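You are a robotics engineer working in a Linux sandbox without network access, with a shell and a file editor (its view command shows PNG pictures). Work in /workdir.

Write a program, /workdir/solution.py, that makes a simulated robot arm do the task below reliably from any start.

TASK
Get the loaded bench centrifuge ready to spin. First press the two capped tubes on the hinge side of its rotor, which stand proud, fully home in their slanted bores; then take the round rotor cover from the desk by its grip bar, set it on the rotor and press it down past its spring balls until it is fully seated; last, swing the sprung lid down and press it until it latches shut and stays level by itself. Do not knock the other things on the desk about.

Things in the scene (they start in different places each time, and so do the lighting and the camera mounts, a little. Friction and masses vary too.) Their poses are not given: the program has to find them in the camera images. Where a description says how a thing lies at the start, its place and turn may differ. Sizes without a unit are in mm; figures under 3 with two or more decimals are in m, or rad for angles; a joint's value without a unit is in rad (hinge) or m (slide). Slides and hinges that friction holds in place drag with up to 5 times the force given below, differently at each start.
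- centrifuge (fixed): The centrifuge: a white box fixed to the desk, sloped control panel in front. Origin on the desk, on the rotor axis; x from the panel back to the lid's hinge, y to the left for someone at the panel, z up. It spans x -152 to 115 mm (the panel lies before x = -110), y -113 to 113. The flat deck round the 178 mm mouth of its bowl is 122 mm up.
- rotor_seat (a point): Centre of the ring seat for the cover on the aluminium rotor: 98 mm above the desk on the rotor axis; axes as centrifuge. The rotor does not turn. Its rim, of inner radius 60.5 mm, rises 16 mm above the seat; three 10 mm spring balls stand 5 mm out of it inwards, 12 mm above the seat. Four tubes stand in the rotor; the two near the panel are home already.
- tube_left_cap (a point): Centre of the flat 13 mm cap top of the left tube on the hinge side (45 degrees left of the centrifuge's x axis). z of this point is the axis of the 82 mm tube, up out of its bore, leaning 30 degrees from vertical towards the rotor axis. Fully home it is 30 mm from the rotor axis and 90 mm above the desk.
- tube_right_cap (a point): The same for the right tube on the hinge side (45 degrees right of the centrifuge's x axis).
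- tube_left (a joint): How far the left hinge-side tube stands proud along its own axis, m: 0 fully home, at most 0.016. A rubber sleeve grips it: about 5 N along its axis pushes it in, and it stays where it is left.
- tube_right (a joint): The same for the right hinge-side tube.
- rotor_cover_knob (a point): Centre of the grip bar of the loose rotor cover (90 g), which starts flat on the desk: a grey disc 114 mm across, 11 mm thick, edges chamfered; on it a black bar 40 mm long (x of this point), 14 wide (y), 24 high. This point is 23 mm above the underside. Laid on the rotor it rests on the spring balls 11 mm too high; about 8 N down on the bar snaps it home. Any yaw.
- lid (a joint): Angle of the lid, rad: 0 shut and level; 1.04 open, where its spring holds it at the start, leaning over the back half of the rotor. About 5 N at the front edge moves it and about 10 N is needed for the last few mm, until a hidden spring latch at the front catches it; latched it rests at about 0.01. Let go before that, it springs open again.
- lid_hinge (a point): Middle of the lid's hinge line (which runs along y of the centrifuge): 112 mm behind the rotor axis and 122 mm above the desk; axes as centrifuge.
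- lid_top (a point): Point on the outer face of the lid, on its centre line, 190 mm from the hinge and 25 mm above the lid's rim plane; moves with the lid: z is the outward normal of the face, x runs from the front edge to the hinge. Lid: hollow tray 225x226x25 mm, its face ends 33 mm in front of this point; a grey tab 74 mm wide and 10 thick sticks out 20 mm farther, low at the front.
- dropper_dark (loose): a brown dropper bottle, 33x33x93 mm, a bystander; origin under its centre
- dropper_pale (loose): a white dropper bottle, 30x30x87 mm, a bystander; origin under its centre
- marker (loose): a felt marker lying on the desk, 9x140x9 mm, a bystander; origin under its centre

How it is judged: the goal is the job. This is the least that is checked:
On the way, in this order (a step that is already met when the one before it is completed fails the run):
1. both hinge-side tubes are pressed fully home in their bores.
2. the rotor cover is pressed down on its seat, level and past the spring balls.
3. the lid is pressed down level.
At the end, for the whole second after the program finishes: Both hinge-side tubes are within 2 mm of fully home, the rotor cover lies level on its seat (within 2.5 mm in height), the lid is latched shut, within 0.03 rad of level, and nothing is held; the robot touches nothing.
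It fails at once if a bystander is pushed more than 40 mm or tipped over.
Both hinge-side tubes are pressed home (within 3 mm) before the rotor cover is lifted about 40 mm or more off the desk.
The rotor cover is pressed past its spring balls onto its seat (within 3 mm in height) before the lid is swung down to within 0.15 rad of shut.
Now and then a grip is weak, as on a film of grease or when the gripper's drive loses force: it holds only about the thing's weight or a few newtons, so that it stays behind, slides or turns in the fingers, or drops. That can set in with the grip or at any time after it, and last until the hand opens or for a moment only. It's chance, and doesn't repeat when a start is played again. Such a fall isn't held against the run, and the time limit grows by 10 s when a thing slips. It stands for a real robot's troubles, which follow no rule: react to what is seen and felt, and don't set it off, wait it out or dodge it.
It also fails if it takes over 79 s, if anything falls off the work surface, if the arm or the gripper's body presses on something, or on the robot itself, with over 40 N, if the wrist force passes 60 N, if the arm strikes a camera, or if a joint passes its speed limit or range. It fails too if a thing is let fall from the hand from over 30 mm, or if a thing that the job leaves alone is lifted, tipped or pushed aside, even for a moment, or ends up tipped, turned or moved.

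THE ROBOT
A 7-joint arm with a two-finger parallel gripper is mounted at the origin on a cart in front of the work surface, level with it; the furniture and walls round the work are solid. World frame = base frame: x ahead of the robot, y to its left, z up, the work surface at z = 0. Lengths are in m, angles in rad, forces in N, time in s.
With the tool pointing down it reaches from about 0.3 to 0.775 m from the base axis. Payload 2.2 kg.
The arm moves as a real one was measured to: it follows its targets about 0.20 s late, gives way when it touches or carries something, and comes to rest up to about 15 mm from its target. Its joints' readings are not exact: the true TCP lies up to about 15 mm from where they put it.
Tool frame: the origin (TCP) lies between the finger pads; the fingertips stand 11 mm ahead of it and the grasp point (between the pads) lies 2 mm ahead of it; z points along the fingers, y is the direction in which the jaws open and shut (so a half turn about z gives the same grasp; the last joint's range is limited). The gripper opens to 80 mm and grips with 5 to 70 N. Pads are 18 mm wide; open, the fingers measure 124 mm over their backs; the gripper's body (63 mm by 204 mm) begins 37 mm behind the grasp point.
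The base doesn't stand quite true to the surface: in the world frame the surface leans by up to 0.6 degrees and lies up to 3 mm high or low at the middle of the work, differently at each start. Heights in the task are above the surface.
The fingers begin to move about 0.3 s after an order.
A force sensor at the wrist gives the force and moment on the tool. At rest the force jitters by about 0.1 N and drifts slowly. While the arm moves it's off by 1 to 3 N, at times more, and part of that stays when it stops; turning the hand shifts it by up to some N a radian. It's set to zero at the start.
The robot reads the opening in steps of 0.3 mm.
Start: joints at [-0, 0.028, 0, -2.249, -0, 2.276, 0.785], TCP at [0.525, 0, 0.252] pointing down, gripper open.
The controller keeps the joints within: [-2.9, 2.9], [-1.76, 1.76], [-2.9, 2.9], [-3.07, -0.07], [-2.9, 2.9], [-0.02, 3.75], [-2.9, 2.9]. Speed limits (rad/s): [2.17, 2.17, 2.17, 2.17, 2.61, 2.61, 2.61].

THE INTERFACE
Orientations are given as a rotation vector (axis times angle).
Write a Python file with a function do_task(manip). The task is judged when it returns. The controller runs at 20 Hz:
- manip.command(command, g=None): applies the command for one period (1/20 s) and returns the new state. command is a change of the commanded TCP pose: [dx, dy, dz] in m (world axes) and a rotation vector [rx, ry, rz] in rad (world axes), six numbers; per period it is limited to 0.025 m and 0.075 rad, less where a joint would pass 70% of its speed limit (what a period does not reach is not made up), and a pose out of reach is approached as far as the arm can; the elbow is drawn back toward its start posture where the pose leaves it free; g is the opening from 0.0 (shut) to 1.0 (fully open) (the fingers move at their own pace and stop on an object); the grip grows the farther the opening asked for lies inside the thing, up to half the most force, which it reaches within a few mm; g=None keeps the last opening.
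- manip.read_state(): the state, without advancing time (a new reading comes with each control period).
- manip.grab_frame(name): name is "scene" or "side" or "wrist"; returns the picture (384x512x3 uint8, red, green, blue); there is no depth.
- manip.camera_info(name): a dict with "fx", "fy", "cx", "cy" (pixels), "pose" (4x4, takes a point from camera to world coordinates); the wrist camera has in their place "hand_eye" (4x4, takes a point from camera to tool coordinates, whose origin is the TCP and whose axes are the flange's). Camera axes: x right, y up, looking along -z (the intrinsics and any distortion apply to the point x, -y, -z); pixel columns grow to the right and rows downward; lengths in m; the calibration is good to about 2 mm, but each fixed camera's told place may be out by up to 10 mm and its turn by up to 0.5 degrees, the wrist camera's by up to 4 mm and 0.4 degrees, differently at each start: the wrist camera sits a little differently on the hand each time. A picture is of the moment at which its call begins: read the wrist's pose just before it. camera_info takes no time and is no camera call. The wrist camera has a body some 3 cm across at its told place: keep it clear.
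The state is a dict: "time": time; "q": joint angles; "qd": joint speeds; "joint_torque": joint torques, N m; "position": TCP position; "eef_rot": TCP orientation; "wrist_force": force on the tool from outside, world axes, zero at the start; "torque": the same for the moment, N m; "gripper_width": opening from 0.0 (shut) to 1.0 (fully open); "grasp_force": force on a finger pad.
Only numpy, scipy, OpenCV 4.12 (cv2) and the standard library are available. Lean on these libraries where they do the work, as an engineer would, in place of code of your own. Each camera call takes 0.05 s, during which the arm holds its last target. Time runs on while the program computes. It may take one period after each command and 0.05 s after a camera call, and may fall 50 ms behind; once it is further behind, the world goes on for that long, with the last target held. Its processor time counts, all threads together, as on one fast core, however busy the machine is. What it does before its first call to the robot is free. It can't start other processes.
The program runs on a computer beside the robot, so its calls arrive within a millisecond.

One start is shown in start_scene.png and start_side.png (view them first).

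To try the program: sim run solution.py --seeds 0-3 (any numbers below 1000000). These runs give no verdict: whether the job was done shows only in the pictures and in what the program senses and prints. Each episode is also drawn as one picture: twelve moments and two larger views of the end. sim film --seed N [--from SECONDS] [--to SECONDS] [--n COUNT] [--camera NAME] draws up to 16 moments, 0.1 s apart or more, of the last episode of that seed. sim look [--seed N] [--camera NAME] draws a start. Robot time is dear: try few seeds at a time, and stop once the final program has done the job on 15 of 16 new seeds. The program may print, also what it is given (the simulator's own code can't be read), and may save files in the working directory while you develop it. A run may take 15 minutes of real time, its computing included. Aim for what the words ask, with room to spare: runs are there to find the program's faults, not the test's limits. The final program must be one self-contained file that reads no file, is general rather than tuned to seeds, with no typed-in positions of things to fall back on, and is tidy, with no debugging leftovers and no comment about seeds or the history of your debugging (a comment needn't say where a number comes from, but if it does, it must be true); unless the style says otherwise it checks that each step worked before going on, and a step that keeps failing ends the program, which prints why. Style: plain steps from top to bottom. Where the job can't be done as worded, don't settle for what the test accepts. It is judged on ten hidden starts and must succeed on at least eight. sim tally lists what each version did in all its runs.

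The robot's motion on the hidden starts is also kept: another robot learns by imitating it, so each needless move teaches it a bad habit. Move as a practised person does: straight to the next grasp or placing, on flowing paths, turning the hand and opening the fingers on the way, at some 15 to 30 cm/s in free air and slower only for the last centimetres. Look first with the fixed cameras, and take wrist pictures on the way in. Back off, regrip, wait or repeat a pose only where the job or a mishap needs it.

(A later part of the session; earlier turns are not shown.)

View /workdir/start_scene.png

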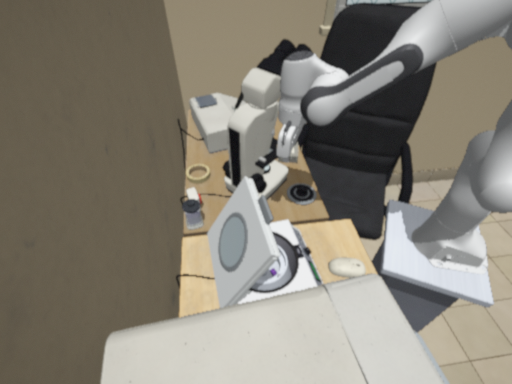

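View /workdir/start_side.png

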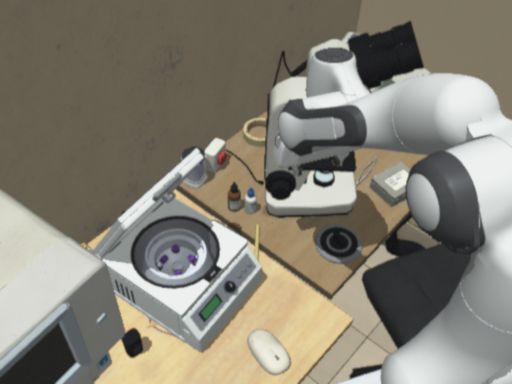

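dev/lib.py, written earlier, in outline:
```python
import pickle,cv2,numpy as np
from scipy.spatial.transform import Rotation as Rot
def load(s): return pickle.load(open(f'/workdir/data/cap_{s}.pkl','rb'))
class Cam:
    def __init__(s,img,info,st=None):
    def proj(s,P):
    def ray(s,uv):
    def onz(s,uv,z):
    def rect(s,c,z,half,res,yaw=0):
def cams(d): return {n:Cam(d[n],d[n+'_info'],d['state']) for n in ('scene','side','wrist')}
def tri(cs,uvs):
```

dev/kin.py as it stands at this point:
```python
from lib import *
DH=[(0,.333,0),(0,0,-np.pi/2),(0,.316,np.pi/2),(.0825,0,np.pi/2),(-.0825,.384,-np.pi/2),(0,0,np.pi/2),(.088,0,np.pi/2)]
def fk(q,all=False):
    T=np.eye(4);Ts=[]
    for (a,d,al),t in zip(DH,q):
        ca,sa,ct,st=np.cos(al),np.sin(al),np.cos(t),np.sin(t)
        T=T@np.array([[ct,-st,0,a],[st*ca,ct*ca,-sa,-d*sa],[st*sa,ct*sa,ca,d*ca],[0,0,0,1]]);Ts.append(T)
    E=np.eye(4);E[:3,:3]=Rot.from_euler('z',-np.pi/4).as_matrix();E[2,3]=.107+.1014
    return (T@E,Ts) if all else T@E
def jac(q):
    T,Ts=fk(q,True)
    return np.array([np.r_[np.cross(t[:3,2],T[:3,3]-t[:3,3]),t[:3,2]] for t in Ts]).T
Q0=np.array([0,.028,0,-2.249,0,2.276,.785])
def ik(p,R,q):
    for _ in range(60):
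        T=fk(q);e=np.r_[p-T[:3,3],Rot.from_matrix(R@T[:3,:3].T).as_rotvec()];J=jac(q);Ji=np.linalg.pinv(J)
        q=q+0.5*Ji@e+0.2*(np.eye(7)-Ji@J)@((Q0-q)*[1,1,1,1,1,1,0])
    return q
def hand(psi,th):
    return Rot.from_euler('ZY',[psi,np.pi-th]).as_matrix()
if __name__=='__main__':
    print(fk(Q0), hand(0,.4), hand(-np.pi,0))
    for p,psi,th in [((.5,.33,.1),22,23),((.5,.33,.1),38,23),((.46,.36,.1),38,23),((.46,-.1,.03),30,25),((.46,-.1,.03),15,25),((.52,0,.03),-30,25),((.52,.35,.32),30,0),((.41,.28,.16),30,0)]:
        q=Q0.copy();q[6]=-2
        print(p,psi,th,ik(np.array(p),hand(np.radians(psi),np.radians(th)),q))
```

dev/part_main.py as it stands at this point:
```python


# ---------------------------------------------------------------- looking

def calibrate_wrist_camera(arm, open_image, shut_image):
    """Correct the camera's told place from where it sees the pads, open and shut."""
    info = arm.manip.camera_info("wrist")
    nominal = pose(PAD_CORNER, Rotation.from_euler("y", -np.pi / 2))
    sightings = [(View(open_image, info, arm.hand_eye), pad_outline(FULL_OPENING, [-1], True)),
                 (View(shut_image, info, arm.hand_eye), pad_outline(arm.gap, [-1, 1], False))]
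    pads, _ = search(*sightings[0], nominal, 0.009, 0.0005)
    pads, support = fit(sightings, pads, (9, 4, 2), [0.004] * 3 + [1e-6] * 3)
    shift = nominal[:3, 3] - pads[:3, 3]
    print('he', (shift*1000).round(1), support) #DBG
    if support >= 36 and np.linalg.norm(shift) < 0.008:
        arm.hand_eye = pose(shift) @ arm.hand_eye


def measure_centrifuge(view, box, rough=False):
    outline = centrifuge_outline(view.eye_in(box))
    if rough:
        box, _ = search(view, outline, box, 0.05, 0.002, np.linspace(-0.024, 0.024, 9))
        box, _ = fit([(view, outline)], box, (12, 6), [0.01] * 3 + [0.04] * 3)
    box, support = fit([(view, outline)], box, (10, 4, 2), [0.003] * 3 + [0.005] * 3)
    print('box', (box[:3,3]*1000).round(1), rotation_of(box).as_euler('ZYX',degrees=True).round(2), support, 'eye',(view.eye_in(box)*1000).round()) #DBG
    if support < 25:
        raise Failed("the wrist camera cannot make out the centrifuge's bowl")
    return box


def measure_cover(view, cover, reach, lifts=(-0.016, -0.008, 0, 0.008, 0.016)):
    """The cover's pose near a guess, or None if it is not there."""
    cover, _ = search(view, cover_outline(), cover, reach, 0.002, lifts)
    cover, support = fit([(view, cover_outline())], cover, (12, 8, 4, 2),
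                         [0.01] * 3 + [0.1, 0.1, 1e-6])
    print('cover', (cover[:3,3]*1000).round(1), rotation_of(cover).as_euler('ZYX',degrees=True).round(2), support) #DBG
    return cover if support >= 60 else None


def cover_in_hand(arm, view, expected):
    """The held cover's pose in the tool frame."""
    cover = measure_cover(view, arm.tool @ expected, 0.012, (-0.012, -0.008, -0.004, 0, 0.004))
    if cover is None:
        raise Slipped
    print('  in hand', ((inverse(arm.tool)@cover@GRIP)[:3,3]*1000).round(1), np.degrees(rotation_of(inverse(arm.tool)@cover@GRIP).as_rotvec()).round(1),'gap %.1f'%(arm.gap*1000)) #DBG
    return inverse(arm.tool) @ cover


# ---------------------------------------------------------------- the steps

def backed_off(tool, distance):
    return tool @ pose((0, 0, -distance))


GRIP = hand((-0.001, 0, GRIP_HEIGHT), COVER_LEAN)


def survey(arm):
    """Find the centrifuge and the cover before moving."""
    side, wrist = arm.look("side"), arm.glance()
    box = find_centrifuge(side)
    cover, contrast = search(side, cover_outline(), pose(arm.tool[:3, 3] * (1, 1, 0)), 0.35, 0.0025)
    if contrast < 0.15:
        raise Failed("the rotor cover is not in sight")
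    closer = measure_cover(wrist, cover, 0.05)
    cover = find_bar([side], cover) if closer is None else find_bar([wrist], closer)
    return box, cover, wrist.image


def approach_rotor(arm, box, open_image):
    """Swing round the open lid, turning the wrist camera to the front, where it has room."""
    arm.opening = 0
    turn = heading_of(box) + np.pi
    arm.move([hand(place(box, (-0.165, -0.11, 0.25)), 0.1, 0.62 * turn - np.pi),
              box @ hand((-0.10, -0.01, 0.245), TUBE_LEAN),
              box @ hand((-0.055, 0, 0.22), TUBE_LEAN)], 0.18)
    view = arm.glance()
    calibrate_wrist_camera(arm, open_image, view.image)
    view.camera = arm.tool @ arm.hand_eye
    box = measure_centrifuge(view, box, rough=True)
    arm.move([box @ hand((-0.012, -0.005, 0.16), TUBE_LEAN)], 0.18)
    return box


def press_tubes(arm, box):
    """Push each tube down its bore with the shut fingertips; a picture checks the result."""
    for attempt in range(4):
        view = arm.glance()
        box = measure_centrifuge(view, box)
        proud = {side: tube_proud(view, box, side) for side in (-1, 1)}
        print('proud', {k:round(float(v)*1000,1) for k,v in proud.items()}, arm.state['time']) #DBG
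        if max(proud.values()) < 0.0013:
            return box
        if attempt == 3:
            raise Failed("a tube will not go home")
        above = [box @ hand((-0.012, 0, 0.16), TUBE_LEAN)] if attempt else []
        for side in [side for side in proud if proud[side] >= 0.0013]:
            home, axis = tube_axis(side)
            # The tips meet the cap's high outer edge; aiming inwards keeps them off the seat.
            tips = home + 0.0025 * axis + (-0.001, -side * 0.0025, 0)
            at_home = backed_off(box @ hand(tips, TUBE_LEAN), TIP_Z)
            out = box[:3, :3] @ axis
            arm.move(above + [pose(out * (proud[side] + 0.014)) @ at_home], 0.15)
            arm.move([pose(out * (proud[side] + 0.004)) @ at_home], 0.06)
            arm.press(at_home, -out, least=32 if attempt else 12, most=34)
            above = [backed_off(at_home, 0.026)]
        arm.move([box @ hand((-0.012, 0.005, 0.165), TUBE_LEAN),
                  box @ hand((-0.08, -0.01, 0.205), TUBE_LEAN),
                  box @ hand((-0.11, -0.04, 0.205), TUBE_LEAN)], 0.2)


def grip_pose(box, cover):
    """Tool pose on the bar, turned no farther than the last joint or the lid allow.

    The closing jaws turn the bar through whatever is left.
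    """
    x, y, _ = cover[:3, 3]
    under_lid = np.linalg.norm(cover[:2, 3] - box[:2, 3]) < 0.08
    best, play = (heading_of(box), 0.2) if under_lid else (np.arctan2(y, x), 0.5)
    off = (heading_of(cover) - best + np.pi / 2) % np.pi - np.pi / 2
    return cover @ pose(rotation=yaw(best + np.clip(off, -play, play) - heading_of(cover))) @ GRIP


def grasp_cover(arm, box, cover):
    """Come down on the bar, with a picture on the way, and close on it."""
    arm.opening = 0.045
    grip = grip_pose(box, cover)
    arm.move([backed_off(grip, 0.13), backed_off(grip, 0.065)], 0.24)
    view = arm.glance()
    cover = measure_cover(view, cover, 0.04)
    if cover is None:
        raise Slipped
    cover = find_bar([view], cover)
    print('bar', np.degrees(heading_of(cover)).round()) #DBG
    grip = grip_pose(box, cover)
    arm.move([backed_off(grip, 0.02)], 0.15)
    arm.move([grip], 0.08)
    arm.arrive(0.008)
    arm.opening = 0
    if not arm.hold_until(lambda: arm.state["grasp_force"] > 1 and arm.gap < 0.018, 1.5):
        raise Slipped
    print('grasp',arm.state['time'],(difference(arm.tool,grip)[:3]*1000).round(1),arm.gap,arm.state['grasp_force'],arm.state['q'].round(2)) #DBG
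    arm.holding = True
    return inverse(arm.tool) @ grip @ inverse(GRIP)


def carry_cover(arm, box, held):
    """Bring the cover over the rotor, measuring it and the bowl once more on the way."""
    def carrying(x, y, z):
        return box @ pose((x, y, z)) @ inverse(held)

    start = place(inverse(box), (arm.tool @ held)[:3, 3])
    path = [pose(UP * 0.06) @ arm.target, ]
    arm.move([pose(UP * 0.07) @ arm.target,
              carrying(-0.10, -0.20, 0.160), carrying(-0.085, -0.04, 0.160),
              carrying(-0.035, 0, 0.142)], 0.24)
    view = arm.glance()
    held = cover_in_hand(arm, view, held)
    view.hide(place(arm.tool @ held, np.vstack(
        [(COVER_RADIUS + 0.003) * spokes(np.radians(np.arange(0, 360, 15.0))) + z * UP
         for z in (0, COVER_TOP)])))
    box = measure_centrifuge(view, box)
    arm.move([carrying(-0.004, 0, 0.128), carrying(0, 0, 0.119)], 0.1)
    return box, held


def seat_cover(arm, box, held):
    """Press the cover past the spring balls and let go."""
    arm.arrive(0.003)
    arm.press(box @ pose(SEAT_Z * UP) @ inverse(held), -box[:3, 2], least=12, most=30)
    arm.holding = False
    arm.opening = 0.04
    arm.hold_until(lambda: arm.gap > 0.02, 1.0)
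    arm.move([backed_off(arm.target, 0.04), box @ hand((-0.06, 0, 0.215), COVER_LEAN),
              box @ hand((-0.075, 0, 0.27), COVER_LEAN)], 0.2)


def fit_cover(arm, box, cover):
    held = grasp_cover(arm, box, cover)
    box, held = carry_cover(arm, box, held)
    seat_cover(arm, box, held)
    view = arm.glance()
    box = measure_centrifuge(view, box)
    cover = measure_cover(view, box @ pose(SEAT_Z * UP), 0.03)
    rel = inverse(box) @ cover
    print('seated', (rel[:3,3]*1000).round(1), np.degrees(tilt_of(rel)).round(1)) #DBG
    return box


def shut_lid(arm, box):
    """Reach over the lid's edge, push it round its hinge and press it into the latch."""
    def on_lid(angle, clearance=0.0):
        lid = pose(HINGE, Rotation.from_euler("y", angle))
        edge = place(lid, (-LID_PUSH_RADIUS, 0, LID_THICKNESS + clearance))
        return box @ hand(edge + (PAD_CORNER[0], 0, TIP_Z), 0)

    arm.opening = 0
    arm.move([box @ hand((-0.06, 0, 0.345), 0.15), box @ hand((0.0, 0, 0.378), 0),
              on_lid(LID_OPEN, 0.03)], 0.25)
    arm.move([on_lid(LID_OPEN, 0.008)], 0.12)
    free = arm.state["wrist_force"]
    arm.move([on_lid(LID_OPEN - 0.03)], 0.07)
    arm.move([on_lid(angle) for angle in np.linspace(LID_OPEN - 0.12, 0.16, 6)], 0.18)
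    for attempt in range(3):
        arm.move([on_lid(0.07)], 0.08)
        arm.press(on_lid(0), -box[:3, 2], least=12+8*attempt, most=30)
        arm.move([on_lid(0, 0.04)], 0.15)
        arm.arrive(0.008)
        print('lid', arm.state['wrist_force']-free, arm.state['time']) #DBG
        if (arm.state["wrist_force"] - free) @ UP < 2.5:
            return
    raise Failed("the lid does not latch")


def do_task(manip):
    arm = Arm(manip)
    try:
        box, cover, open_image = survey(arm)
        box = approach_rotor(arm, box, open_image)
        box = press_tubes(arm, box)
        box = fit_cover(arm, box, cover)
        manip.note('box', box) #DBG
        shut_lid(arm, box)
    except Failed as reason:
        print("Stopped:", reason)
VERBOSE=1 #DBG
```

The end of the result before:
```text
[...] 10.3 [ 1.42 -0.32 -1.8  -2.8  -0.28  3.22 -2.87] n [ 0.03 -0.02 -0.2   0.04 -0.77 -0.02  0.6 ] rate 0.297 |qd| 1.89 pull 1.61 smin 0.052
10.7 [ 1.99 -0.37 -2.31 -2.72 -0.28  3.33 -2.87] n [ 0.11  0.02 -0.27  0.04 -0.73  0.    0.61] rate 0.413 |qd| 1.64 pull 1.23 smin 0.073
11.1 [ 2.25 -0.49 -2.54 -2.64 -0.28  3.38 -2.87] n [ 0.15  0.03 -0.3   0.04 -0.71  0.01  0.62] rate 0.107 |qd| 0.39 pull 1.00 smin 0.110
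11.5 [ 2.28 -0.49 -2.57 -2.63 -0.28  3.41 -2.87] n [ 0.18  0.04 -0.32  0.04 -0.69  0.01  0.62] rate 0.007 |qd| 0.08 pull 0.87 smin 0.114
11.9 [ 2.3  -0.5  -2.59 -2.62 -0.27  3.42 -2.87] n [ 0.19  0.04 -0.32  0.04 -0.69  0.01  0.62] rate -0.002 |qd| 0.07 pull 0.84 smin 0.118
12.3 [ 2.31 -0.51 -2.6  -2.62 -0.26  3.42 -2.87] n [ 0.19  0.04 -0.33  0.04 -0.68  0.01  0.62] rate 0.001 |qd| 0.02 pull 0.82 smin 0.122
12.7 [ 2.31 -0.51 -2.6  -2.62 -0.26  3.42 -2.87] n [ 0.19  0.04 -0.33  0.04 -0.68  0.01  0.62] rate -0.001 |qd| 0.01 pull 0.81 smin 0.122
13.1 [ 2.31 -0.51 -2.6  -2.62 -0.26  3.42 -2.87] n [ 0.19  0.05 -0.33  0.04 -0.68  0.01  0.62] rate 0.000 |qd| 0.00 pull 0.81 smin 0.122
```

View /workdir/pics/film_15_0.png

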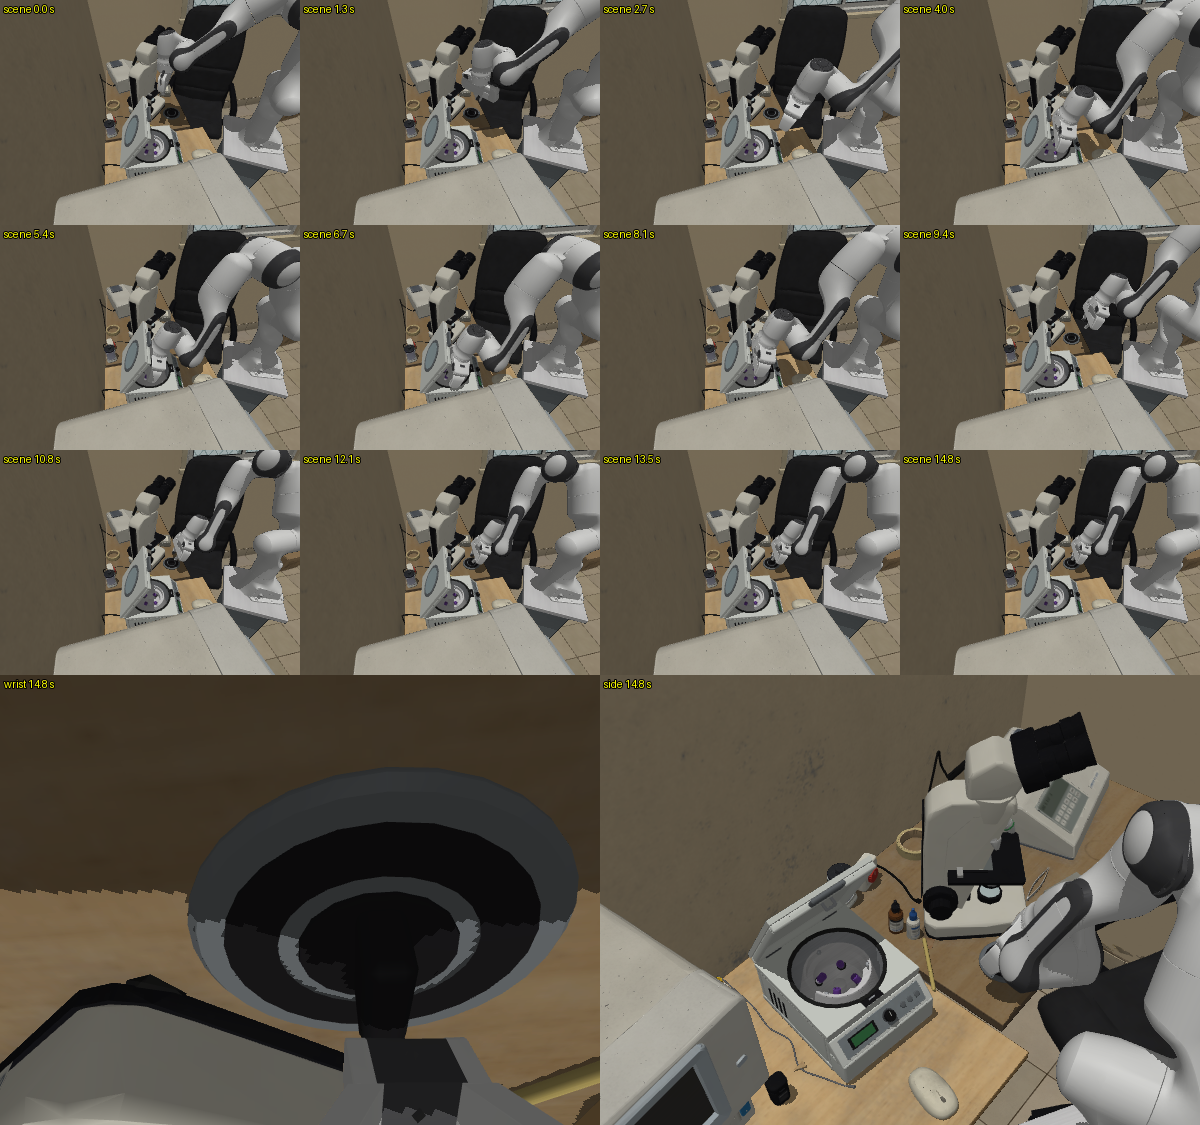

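```bash
cd /workdir/dev; cat > iksim.py <<'E'
from lib import *
from kin import *
LO=np.array([-2.9,-1.76,-2.9,-3.07,-2.9,-.02,-2.9])+.02;HI=np.array([2.9,1.76,2.9,-.07,2.9,3.75,2.9])-.02
VM=np.array([2.17]*4+[2.61]*3)*.7*.05
def ikstep(q,p,R,q5=.3,W=np.array([0,0,0,0,1,0,0.]),k=.01):
    lo=LO.copy();hi=HI.copy();lo[4]=-q5;hi[4]=q5;q0=q.copy()
    J=jac(q);q=q+k*(np.eye(7)-np.linalg.pinv(J)@J)@((Q0-q)*W)
    for it in range(6):
        T=fk(q);e=np.r_[p-T[:3,3],Rot.from_matrix(R@T[:3,:3].T).as_rotvec()];J=jac(q);free=np.ones(7)
        for _ in range(3):
            Jf=J*free;d=Jf.T@np.linalg.solve(Jf@Jf.T+1e-4*np.eye(6),e);bad=((q<=lo)&(d<0))|((q>=hi)&(d>0))
            if not bad.any(): break
            free[bad]=0
        q=np.clip(q+d,lo,hi)
    s=max(1,(abs(q-q0)/VM).max());return q0+(q-q0)/s,s
def replay(cmds,**kw):
    q=Q0.copy();o=[]
    for c in cmds:
        T=fk(q);q,s=ikstep(q,T[:3,3]+c[:3],Rot.from_rotvec(c[3:]).as_matrix()@T[:3,:3],**kw);o.append(q)
    return np.array(o)
if __name__=='__main__':
    import sys
    L=pickle.load(open(sys.argv[1],'rb'))['log'];q=np.array([l[2]['q'] for l in L])
    A=replay([l[0] for l in L]);B=replay([l[0] for l in L],q5=2.8)
    for i in range(0,len(L)-4,10): print('%.1f'%L[i][2]['time'],q[i+3].round(2),A[i].round(2),B[i].round(2))
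E
python3 iksim.py ../data/a_0.pkl
```

```text
0.2 [-0.    0.03  0.   -2.25 -0.    2.28  0.78] [ 0.    0.02  0.   -2.26 -0.    2.28  0.77] [ 0.    0.02  0.   -2.26 -0.    2.28  0.77]
0.7 [ 0.04 -0.06  0.03 -2.36 -0.03  2.29  0.39] [ 0.05 -0.12  0.03 -2.43 -0.06  2.32  0.33] [ 0.05 -0.12  0.03 -2.43 -0.06  2.32  0.33]
1.2 [ 0.14 -0.2   0.04 -2.53 -0.08  2.33 -0.15] [ 0.15 -0.25  0.04 -2.58 -0.1   2.35 -0.21] [ 0.15 -0.25  0.04 -2.58 -0.1   2.35 -0.21]
1.7 [ 0.28 -0.28  0.04 -2.62 -0.11  2.34 -0.66] [ 0.29 -0.33  0.04 -2.65 -0.14  2.36 -0.72] [ 0.29 -0.33  0.04 -2.65 -0.14  2.36 -0.72]
2.2 [ 0.42 -0.34  0.05 -2.68 -0.18  2.44 -1.12] [ 0.43 -0.38  0.05 -2.71 -0.21  2.47 -1.17] [ 0.43 -0.38  0.05 -2.71 -0.21  2.47 -1.17]
2.7 [ 0.53 -0.31  0.03 -2.71 -0.28  2.69 -1.58] [ 0.53 -0.28  0.03 -2.7  -0.3   2.73 -1.64] [ 0.54 -0.27  0.01 -2.7  -0.31  2.73 -1.63]
3.3 [ 0.58 -0.03 -0.02 -2.56 -0.29  2.9  -1.91] [ 0.35 -0.03  0.21 -2.55 -0.3   2.91 -1.93] [ 0.6   0.01 -0.05 -2.52 -0.33  2.92 -1.89]
3.9 [ 0.56  0.23 -0.06 -2.39 -0.3   3.04 -1.95] [ 0.54  0.16 -0.04 -2.43 -0.3   3.01 -1.97] [ 0.56  0.29 -0.07 -2.34 -0.31  3.06 -1.97]
4.4 [ 0.55  0.4  -0.08 -2.29 -0.3   3.11 -1.96] [ 0.54  0.3  -0.06 -2.36 -0.29  3.1  -1.97] [ 0.55  0.42 -0.07 -2.26 -0.29  3.13 -1.97]
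4.9 [ 0.55  0.42 -0.07 -2.27 -0.26  3.12 -1.99] [ 0.52  0.35 -0.05 -2.34 -0.27  3.12 -2.  ] [ 0.52  0.47 -0.06 -2.24 -0.27  3.15 -2.  ]
5.4 [ 0.54  0.46 -0.07 -2.26 -0.23  3.15 -2.02] [ 0.51  0.41 -0.06 -2.31 -0.26  3.15 -2.01] [ 0.51  0.53 -0.06 -2.2  -0.25  3.17 -2.02]
5.9 [ 0.56  0.41 -0.09 -2.28 -0.21  3.1  -2.03] [ 0.56  0.23 -0.07 -2.41 -0.24  3.03 -1.99] [ 0.56  0.35 -0.08 -2.32 -0.24  3.07 -1.99]
6.4 [ 0.68  0.4  -0.14 -2.28 -0.19  3.11 -1.99] [ 0.67  0.31 -0.14 -2.36 -0.29  3.09 -1.88] [ 0.67  0.43 -0.14 -2.27 -0.24  3.13 -1.92]
6.9 [ 0.68  0.43 -0.15 -2.28 -0.18  3.12 -1.99] [ 0.69  0.37 -0.15 -2.32 -0.28  3.11 -1.88] [ 0.68  0.48 -0.15 -2.22 -0.23  3.14 -1.92]
7.4 [ 0.7   0.46 -0.15 -2.25 -0.16  3.12 -1.99] [ 0.71  0.45 -0.16 -2.26 -0.26  3.13 -1.88] [ 0.7   0.57 -0.15 -2.15 -0.21  3.16 -1.93]
7.9 [ 0.69  0.3  -0.16 -2.33 -0.16  3.04 -2.04] [ 0.63  0.07 -0.1  -2.48 -0.23  2.95 -2.01] [ 0.63  0.19 -0.11 -2.4  -0.22  3.01 -2.02]
8.4 [ 0.68 -0.04 -0.2  -2.63 -0.28  3.01 -1.99] [ 0.61 -0.24 -0.11 -2.75 -0.27  2.93 -2.01] [ 0.63 -0.09 -0.15 -2.68 -0.31  3.03 -1.98]
8.9 [ 0.62 -0.25 -0.46 -2.85 -0.28  3.05 -2.3 ] [ 0.52 -0.54 -0.4  -2.98 -0.28  2.9  -2.36] [ 0.62 -0.35 -0.48 -2.92 -0.25  3.05 -2.38]
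9.4 [ 0.63 -0.39 -0.87 -2.93 -0.28  3.05 -2.71] [ 0.41 -0.55 -0.72 -2.98 -0.3   2.89 -2.77] [ 0.65 -0.39 -0.9  -2.93 -0.26  3.04 -2.77]
9.9 [ 1.23 -0.33 -1.63 -2.82 -0.28  3.18 -2.87] [ 0.87 -0.3  -1.29 -2.86 -0.3   3.13 -2.88] [ 1.23 -0.29 -1.61 -2.81 -0.29  3.19 -2.88]
10.5 [ 1.92 -0.35 -2.25 -2.73 -0.28  3.32 -2.87] [ 1.63 -0.31 -2.   -2.78 -0.29  3.27 -2.88] [ 1.98 -0.4  -2.31 -2.7  -0.28  3.34 -2.88]
11.0 [ 2.26 -0.49 -2.55 -2.64 -0.28  3.39 -2.87] [ 2.06 -0.37 -2.39 -2.72 -0.26  3.36 -2.88] [ 2.27 -0.5  -2.55 -2.63 -0.26  3.41 -2.88]
11.5 [ 2.29 -0.5  -2.58 -2.63 -0.28  3.41 -2.87] [ 2.11 -0.38 -2.43 -2.72 -0.24  3.39 -2.88] [ 2.3  -0.51 -2.58 -2.62 -0.24  3.43 -2.88]
12.0 [ 2.31 -0.51 -2.59 -2.62 -0.26  3.42 -2.87] [ 2.14 -0.39 -2.46 -2.71 -0.23  3.4  -2.88] [ 2.32 -0.52 -2.59 -2.61 -0.23  3.44 -2.88]
12.5 [ 2.31 -0.51 -2.6  -2.62 -0.26  3.42 -2.87] [ 2.14 -0.39 -2.46 -2.71 -0.22  3.4  -2.88] [ 2.32 -0.52 -2.6  -2.61 -0.22  3.45 -2.88]
13.0 [ 2.31 -0.51 -2.6  -2.62 -0.26  3.42 -2.87] [ 2.14 -0.39 -2.46 -2.71 -0.22  3.4  -2.88] [ 2.32 -0.52 -2.6  -2.61 -0.22  3.45 -2.88]
```

```bash
cd /workdir/dev; python3 - <<'E'
s=open('part_main.py').read()
a=s.index('def grip_pose');b=s.index('def seat_cover')
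s=s[:a]+'''def grip_pose(box, cover):
    """Tool pose on the bar, turned no farther than the wrist or the lid allow.

    The closing jaws turn the bar through whatever is left.
    """
    best, play = (heading_of(box), 0.15) if in_bowl(box, cover) else (bearing_of(cover), PLAY)
    off = (heading_of(cover) - best + np.pi / 2) % np.pi - np.pi / 2
    return cover @ pose(rotation=yaw(best + np.clip(off, -play, play) - heading_of(cover))) @ GRIP


def in_bowl(box, cover):
    return np.linalg.norm(cover[:2, 3] - box[:2, 3]) < 0.06


def bearing_of(frame):
    return np.arctan2(frame[1, 3], frame[0, 3])


def in_line(tool, share=1.0):
    """The pose turned about the vertical, wholly or partly, to lean straight towards the base.

    With the hand leaning and high up, the arm is near a singularity in any other direction.
    """
    off = np.angle(np.exp(1j * (bearing_of(tool) + np.pi - heading_of(tool))))
    return displaced(tool, np.r_[0, 0, 0, share * off * UP])


def raised(tool, height):
    return pose(height * UP) @ backed_off(tool, 0.3 * height)


def grasp_cover(arm, box, cover):
    """Come down on the bar, with a picture on the way, and close on it."""
    arm.opening = 0.045
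    grip = grip_pose(box, cover)
    midway = (arm.target[:3, 3] + raised(grip, 0.09)[:3, 3]) / 2
    arm.move([in_line(hand((*midway[:2], 0.185), COVER_LEAN)),
              in_line(raised(grip, 0.09), 0.9), in_line(raised(grip, 0.045), 0.5)], 0.24)
    view = arm.glance()
    cover = measure_cover(view, cover, 0.04)
    if cover is None:
        raise Slipped
    cover = find_bar([view], cover)
    print('bar', np.degrees(heading_of(cover)).round()) #DBG
    grip = grip_pose(box, cover)
    arm.move([in_line(raised(grip, 0.018), 0.1), grip], 0.08)
    arm.arrive(0.008)
    arm.opening = 0
    if not arm.hold_until(lambda: arm.state["grasp_force"] > 1 and arm.gap < 0.018, 1.5):
        raise Slipped
    print('grasp',arm.state['time'],(difference(arm.tool,grip)[:3]*1000).round(1),arm.gap,arm.state['grasp_force'],arm.state['q'].round(2)) #DBG
    arm.holding = True
    return inverse(arm.tool) @ grip @ inverse(GRIP)


def carry_cover(arm, box, held):
    """Bring the cover over the rotor, measuring it and the bowl once more on the way."""
    def carrying(x, y, z):
        return box @ pose((x, y, z)) @ inverse(held)

    arm.move([in_line(raised(arm.target, 0.06), 0.7),
              in_line(carrying(-0.10, -0.20, 0.155)), in_line(carrying(-0.085, -0.05, 0.160), 0.5),
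              carrying(-0.035, 0, 0.142)], 0.24)
    view = arm.glance()
    held = cover_in_hand(arm, view, held)
    view.hide(place(arm.tool @ held, np.vstack(
        [(COVER_RADIUS + 0.003) * spokes(np.radians(np.arange(0, 360, 15.0))) + z * UP
         for z in (0, COVER_TOP)])))
    box = measure_centrifuge(view, box)
    arm.move([carrying(-0.004, 0, 0.128), carrying(0, 0, 0.119)], 0.1)
    return box, held


'''+s[b:]
s=s.replace('''                  box @ hand((-0.08, -0.01, 0.205), TUBE_LEAN),
                  box @ hand((-0.11, -0.04, 0.205), TUBE_LEAN)], 0.2)''','''                  box @ hand((-0.065, -0.005, 0.20), TUBE_LEAN),
                  in_line(box @ hand((-0.095, -0.05, 0.20), TUBE_LEAN), 0.5)], 0.2)''')
s+='PLAY=0.4 #DBG\n'
open('part_main.py','w').write(s)
E
cat > fake.py <<'E'
from iksim import *
import sys,types,itertools
from multiprocessing import Pool
src=''.join(open(f).read() for f in ('part_vis.py','part_arm.py','part_main.py'))
class Fake:
    def __init__(s): s.qc=Q0.copy();s.h=[Q0.copy()]*8;s.t=0;s.g=1;s.w=1;s.Q=[];s.S=[];s.ph=[];s.phase=''
    def read_state(s):
        q=np.mean(s.h[2:6],0);T=fk(q)
        return dict(time=s.t,q=q,qd=(s.h[2]-s.h[6])/.2,position=T[:3,3],eef_rot=Rot.from_matrix(T[:3,:3]).as_rotvec(),wrist_force=np.zeros(3),gripper_width=s.w,grasp_force=10)
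    def command(s,c,g):
        T=fk(s.qc);s.qc,k=ikstep(s.qc,T[:3,3]+c[:3],Rot.from_rotvec(c[3:]).as_matrix()@T[:3,:3],q5=2.8);s.h=[s.qc]+s.h[:-1];s.t+=.05;s.w=max(g,.175)
        st=s.read_state();s.Q.append(st['q']);s.S.append(k);s.ph.append(s.phase);return st
    def camera_info(s,n): return dict(hand_eye=np.eye(4))
    def note(s,*a): pass
def run(a):
    bx,by,bh,cx,cy,ch,play=a
    S=types.ModuleType('s');exec(src,S.__dict__);S.print=lambda *a:0;S.PLAY=play
    S.JOINT_FRICTION*=0;S.JOINT_LAG*=0
    box=S.pose((bx,by,0),S.yaw(np.radians(bh)));cov=S.pose((cx,cy,0),S.yaw(np.radians(ch)));m=Fake()
    V=types.SimpleNamespace(image=0,hide=lambda p:0);S.Arm.glance=lambda s:V
    S.survey=lambda arm:(box,cov,0);S.calibrate_wrist_camera=lambda *a:0;S.measure_centrifuge=lambda v,b,rough=0:box
    pr=iter([.014,.014,0,0]);S.tube_proud=lambda *a:next(pr);S.measure_cover=lambda v,c,*a:c;S.find_bar=lambda v,c:c;S.cover_in_hand=lambda a,v,h:h
    def press(arm,goal,d,least,most): arm.move([goal],.03);return 0
    S.Arm.press=press
    for n in ('approach_rotor','press_tubes','grasp_cover','carry_cover','seat_cover','shut_lid'):
        def w(*a,f=getattr(S,n),n=n): m.phase=n;return f(*a)
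        setattr(S,n,w)
    S.do_task(m);Q=np.array(m.Q);qd=np.diff(Q,axis=0)/.05
    return a,Q,np.array(m.S),m.ph
if __name__=='__main__':
    play=float(sys.argv[1])
    A=[b+c+(play,) for b in [(.52,.305,22),(.46,.365,22),(.46,.30,37),(.56,.31,37)] for c in [(.455,-.1,30),(.455,-.1,-30),(.455,0,-30),(.455,0,30),(.53,-.01,-30),(.52,-.1,30)]]
    R=Pool(4).map(run,A);pickle.dump(R,open('/tmp/fake.pkl','wb'))
    for a,Q,S,ph in R:
        qd=abs(np.diff(Q,axis=0))/.05;i=ph.index('carry_cover')
        print(a[:6],'T %.1f'%(len(Q)*.05),'min',Q.min(0)[[0,2,3,4,6]].round(2),'max',Q.max(0)[[0,2,4,5]].round(2),'qd',qd.max(0)[[0,2,4,6]].round(2),'lim %.2f %s'%(S.max(),ph[S.argmax()]),'grip',Q[i,[0,2,4,6]].round(2))
E
time python3 fake.py 0.4
```

```text
(0.52, 0.305, 22, 0.455, -0.1, 30) T 19.7 min [ 0.   -2.37 -2.84 -0.41 -2.82] max [2.18 0.09 0.14 3.38] qd [1.52 1.52 0.73 1.19] lim 11.66 grasp_cover grip [ 2.17 -2.37  0.1  -2.82]
(0.52, 0.305, 22, 0.455, -0.1, -30) T 20.2 min [-0.24 -0.3  -2.84 -0.36 -2.54] max [0.63 0.33 0.48 3.56] qd [1.33 1.41 1.83 1.32] lim 5.02 grasp_cover grip [-0.03  0.01  0.46 -2.41]
(0.52, 0.305, 22, 0.455, 0, -30) T 20.1 min [-2.15 -0.19 -2.82 -0.89 -2.67] max [0.63 2.27 0.56 3.31] qd [1.52 1.52 1.83 1.23] lim 18.15 grasp_cover grip [-2.15  2.19 -0.25 -2.04]
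(0.52, 0.305, 22, 0.455, 0, 30) T 20.1 min [ 0.   -2.3  -2.84 -0.43 -2.76] max [2.34 0.09 0.17 3.37] qd [1.52 1.52 0.72 1.19] lim 14.80 grasp_cover grip [ 2.33 -2.3   0.14 -2.76]
(0.52, 0.305, 22, 0.53, -0.01, -30) T 17.0 min [ 0.   -0.38 -2.68 -0.34 -2.56] max [0.91 0.09 0.51 3.43] qd [0.67 0.4  1.01 1.19] lim 1.04 shut_lid grip [ 0.36 -0.21  0.51 -2.26]
(0.52, 0.305, 22, 0.52, -0.1, 30) T 20.4 min [-0.65 -0.33 -2.73 -0.78 -2.88] max [0.63 0.47 0.56 3.43] qd [1.52 1.31 1.82 1.65] lim 2.41 grasp_cover grip [-0.65  0.41 -0.03 -2.88]
(0.46, 0.365, 22, 0.455, -0.1, 30) T 20.9 min [ 0.   -2.39 -2.88 -0.66 -2.82] max [2.17 0.16 0.1  3.39] qd [1.52 1.52 1.16 1.33] lim 11.01 grasp_cover grip [ 2.16 -2.39  0.07 -2.82]
(0.46, 0.365, 22, 0.455, -0.1, -30) T 20.7 min [-0.32 -0.42 -2.87 -2.13 -2.14] max [0.76 0.26 0.   3.27] qd [1.19 0.68 1.83 1.83] lim 7.12 grasp_cover grip [-0.31 -0.   -2.11 -0.22]
(0.46, 0.365, 22, 0.455, 0, -30) T 20.0 min [-0.27 -0.26 -2.85 -2.02 -2.16] max [0.76 0.24 0.   3.25] qd [1.52 1.15 1.83 1.83] lim 6.85 carry_cover grip [-0.26  0.2  -2.02 -0.25]
(0.46, 0.365, 22, 0.455, 0, 30) T 19.4 min [ 0.   -2.31 -2.86 -0.66 -2.77] max [2.32 0.16 0.12 3.37] qd [1.52 1.52 1.17 1.4 ] lim 14.32 grasp_cover grip [ 2.31 -2.31  0.1  -2.76]
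(0.46, 0.365, 22, 0.53, -0.01, -30) T 19.2 min [ 0.   -0.53 -2.75 -0.68 -2.85] max [1.1  0.16 0.82 3.45] qd [1.46 1.39 1.83 1.55] lim 3.41 carry_cover grip [ 0.26 -0.06  0.81 -2.56]
(0.46, 0.365, 22, 0.52, -0.1, 30) T 21.2 min [-0.9  -0.91 -2.79 -0.66 -2.88] max [0.92 1.73 0.62 3.32] qd [1.52 1.5  1.83 1.51] lim 10.55 grasp_cover grip [-0.78  0.65  0.14 -2.88]
(0.46, 0.3, 37, 0.455, -0.1, 30) T 20.8 min [ 0.   -2.35 -2.89 -0.4  -2.88] max [2.16 0.08 0.53 3.38] qd [1.52 1.52 1.16 1.32] lim 12.42 grasp_cover grip [ 2.16 -2.35  0.14 -2.82]
(0.46, 0.3, 37, 0.455, -0.1, -30) T 18.4 min [-0.1  -0.33 -2.88 -0.17 -2.88] max [0.89 0.17 0.54 3.6 ] qd [1.22 1.25 1.41 1.32] lim 2.24 carry_cover grip [ 0.01 -0.08  0.37 -2.25]
(0.46, 0.3, 37, 0.455, 0, -30) T 19.8 min [-0.18 -2.42 -2.87 -0.17 -2.88] max [2.85 0.33 0.77 3.61] qd [1.52 1.52 1.83 1.32] lim 10.85 shut_lid grip [ 0.09  0.17  0.73 -2.54]
(0.46, 0.3, 37, 0.455, 0, 30) T 20.2 min [ 0.   -2.29 -2.87 -0.42 -2.88] max [2.32 0.08 0.53 3.37] qd [1.52 1.52 1.16 1.32] lim 14.96 grasp_cover grip [ 2.32 -2.29  0.15 -2.77]
(0.46, 0.3, 37, 0.53, -0.01, -30) T 18.0 min [ 0.   -0.46 -2.8  -0.17 -2.88] max [1.02 0.26 0.65 3.44] qd [1.41 1.52 1.58 1.32] lim 3.27 carry_cover grip [ 0.32 -0.14  0.65 -2.4 ]
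(0.46, 0.3, 37, 0.52, -0.1, 30) T 20.7 min [-0.67 -0.47 -2.8  -0.58 -2.88] max [0.89 0.97 0.55 3.4 ] qd [1.52 1.43 1.83 1.59] lim 4.28 grasp_cover grip [-0.65  0.48  0.06 -2.88]
(0.56, 0.31, 37, 0.455, -0.1, 30) T 20.1 min [ 0.   -2.27 -2.81 -0.12 -2.88] max [2.11 0.16 0.48 3.36] qd [1.51 1.52 1.23 1.69] lim 12.23 grasp_cover grip [ 2.1  -2.26  0.19 -2.88]
(0.56, 0.31, 37, 0.455, -0.1, -30) T 18.2 min [ 0.   -0.23 -2.82 -0.17 -2.69] max [0.46 0.37 0.24 3.59] qd [0.31 0.49 0.66 1.69] lim 1.05 shut_lid grip [ 0.11 -0.19  0.24 -2.12]
(0.56, 0.31, 37, 0.455, 0, -30) T 20.2 min [-0.22 -0.1  -2.79 -1.92 -2.88] max [0.46 0.47 0.34 3.23] qd [1.52 1.13 1.83 1.83] lim 8.98 grasp_cover grip [-0.03 -0.03 -1.92 -0.35]
(0.56, 0.31, 37, 0.455, 0, 30) T 20.7 min [ 0.   -2.09 -2.81 -0.12 -2.85] max [2.19 0.16 0.56 3.3 ] qd [1.52 1.52 1.76 1.69] lim 17.91 grasp_cover grip [ 2.1  -2.03  0.18 -2.73]
(0.56, 0.31, 37, 0.53, -0.01, -30) T 17.3 min [ 0.   -0.27 -2.61 -0.14 -2.7 ] max [0.46 0.31 0.39 3.43] qd [0.49 0.48 0.71 1.69] lim 1.05 shut_lid grip [ 0.39 -0.26  0.39 -2.14]
(0.56, 0.31, 37, 0.52, -0.1, 30) T 18.0 min [-0.69 -0.07 -2.64 -0.19 -2.88] max [0.46 0.45 0.54 3.42] qd [1.52 1.25 1.03 1.69] lim 1.20 grasp_cover grip [-0.68  0.41 -0.06 -2.88]

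real	0m9.217s
user	0m34.638s
sys	0m0.166s
```

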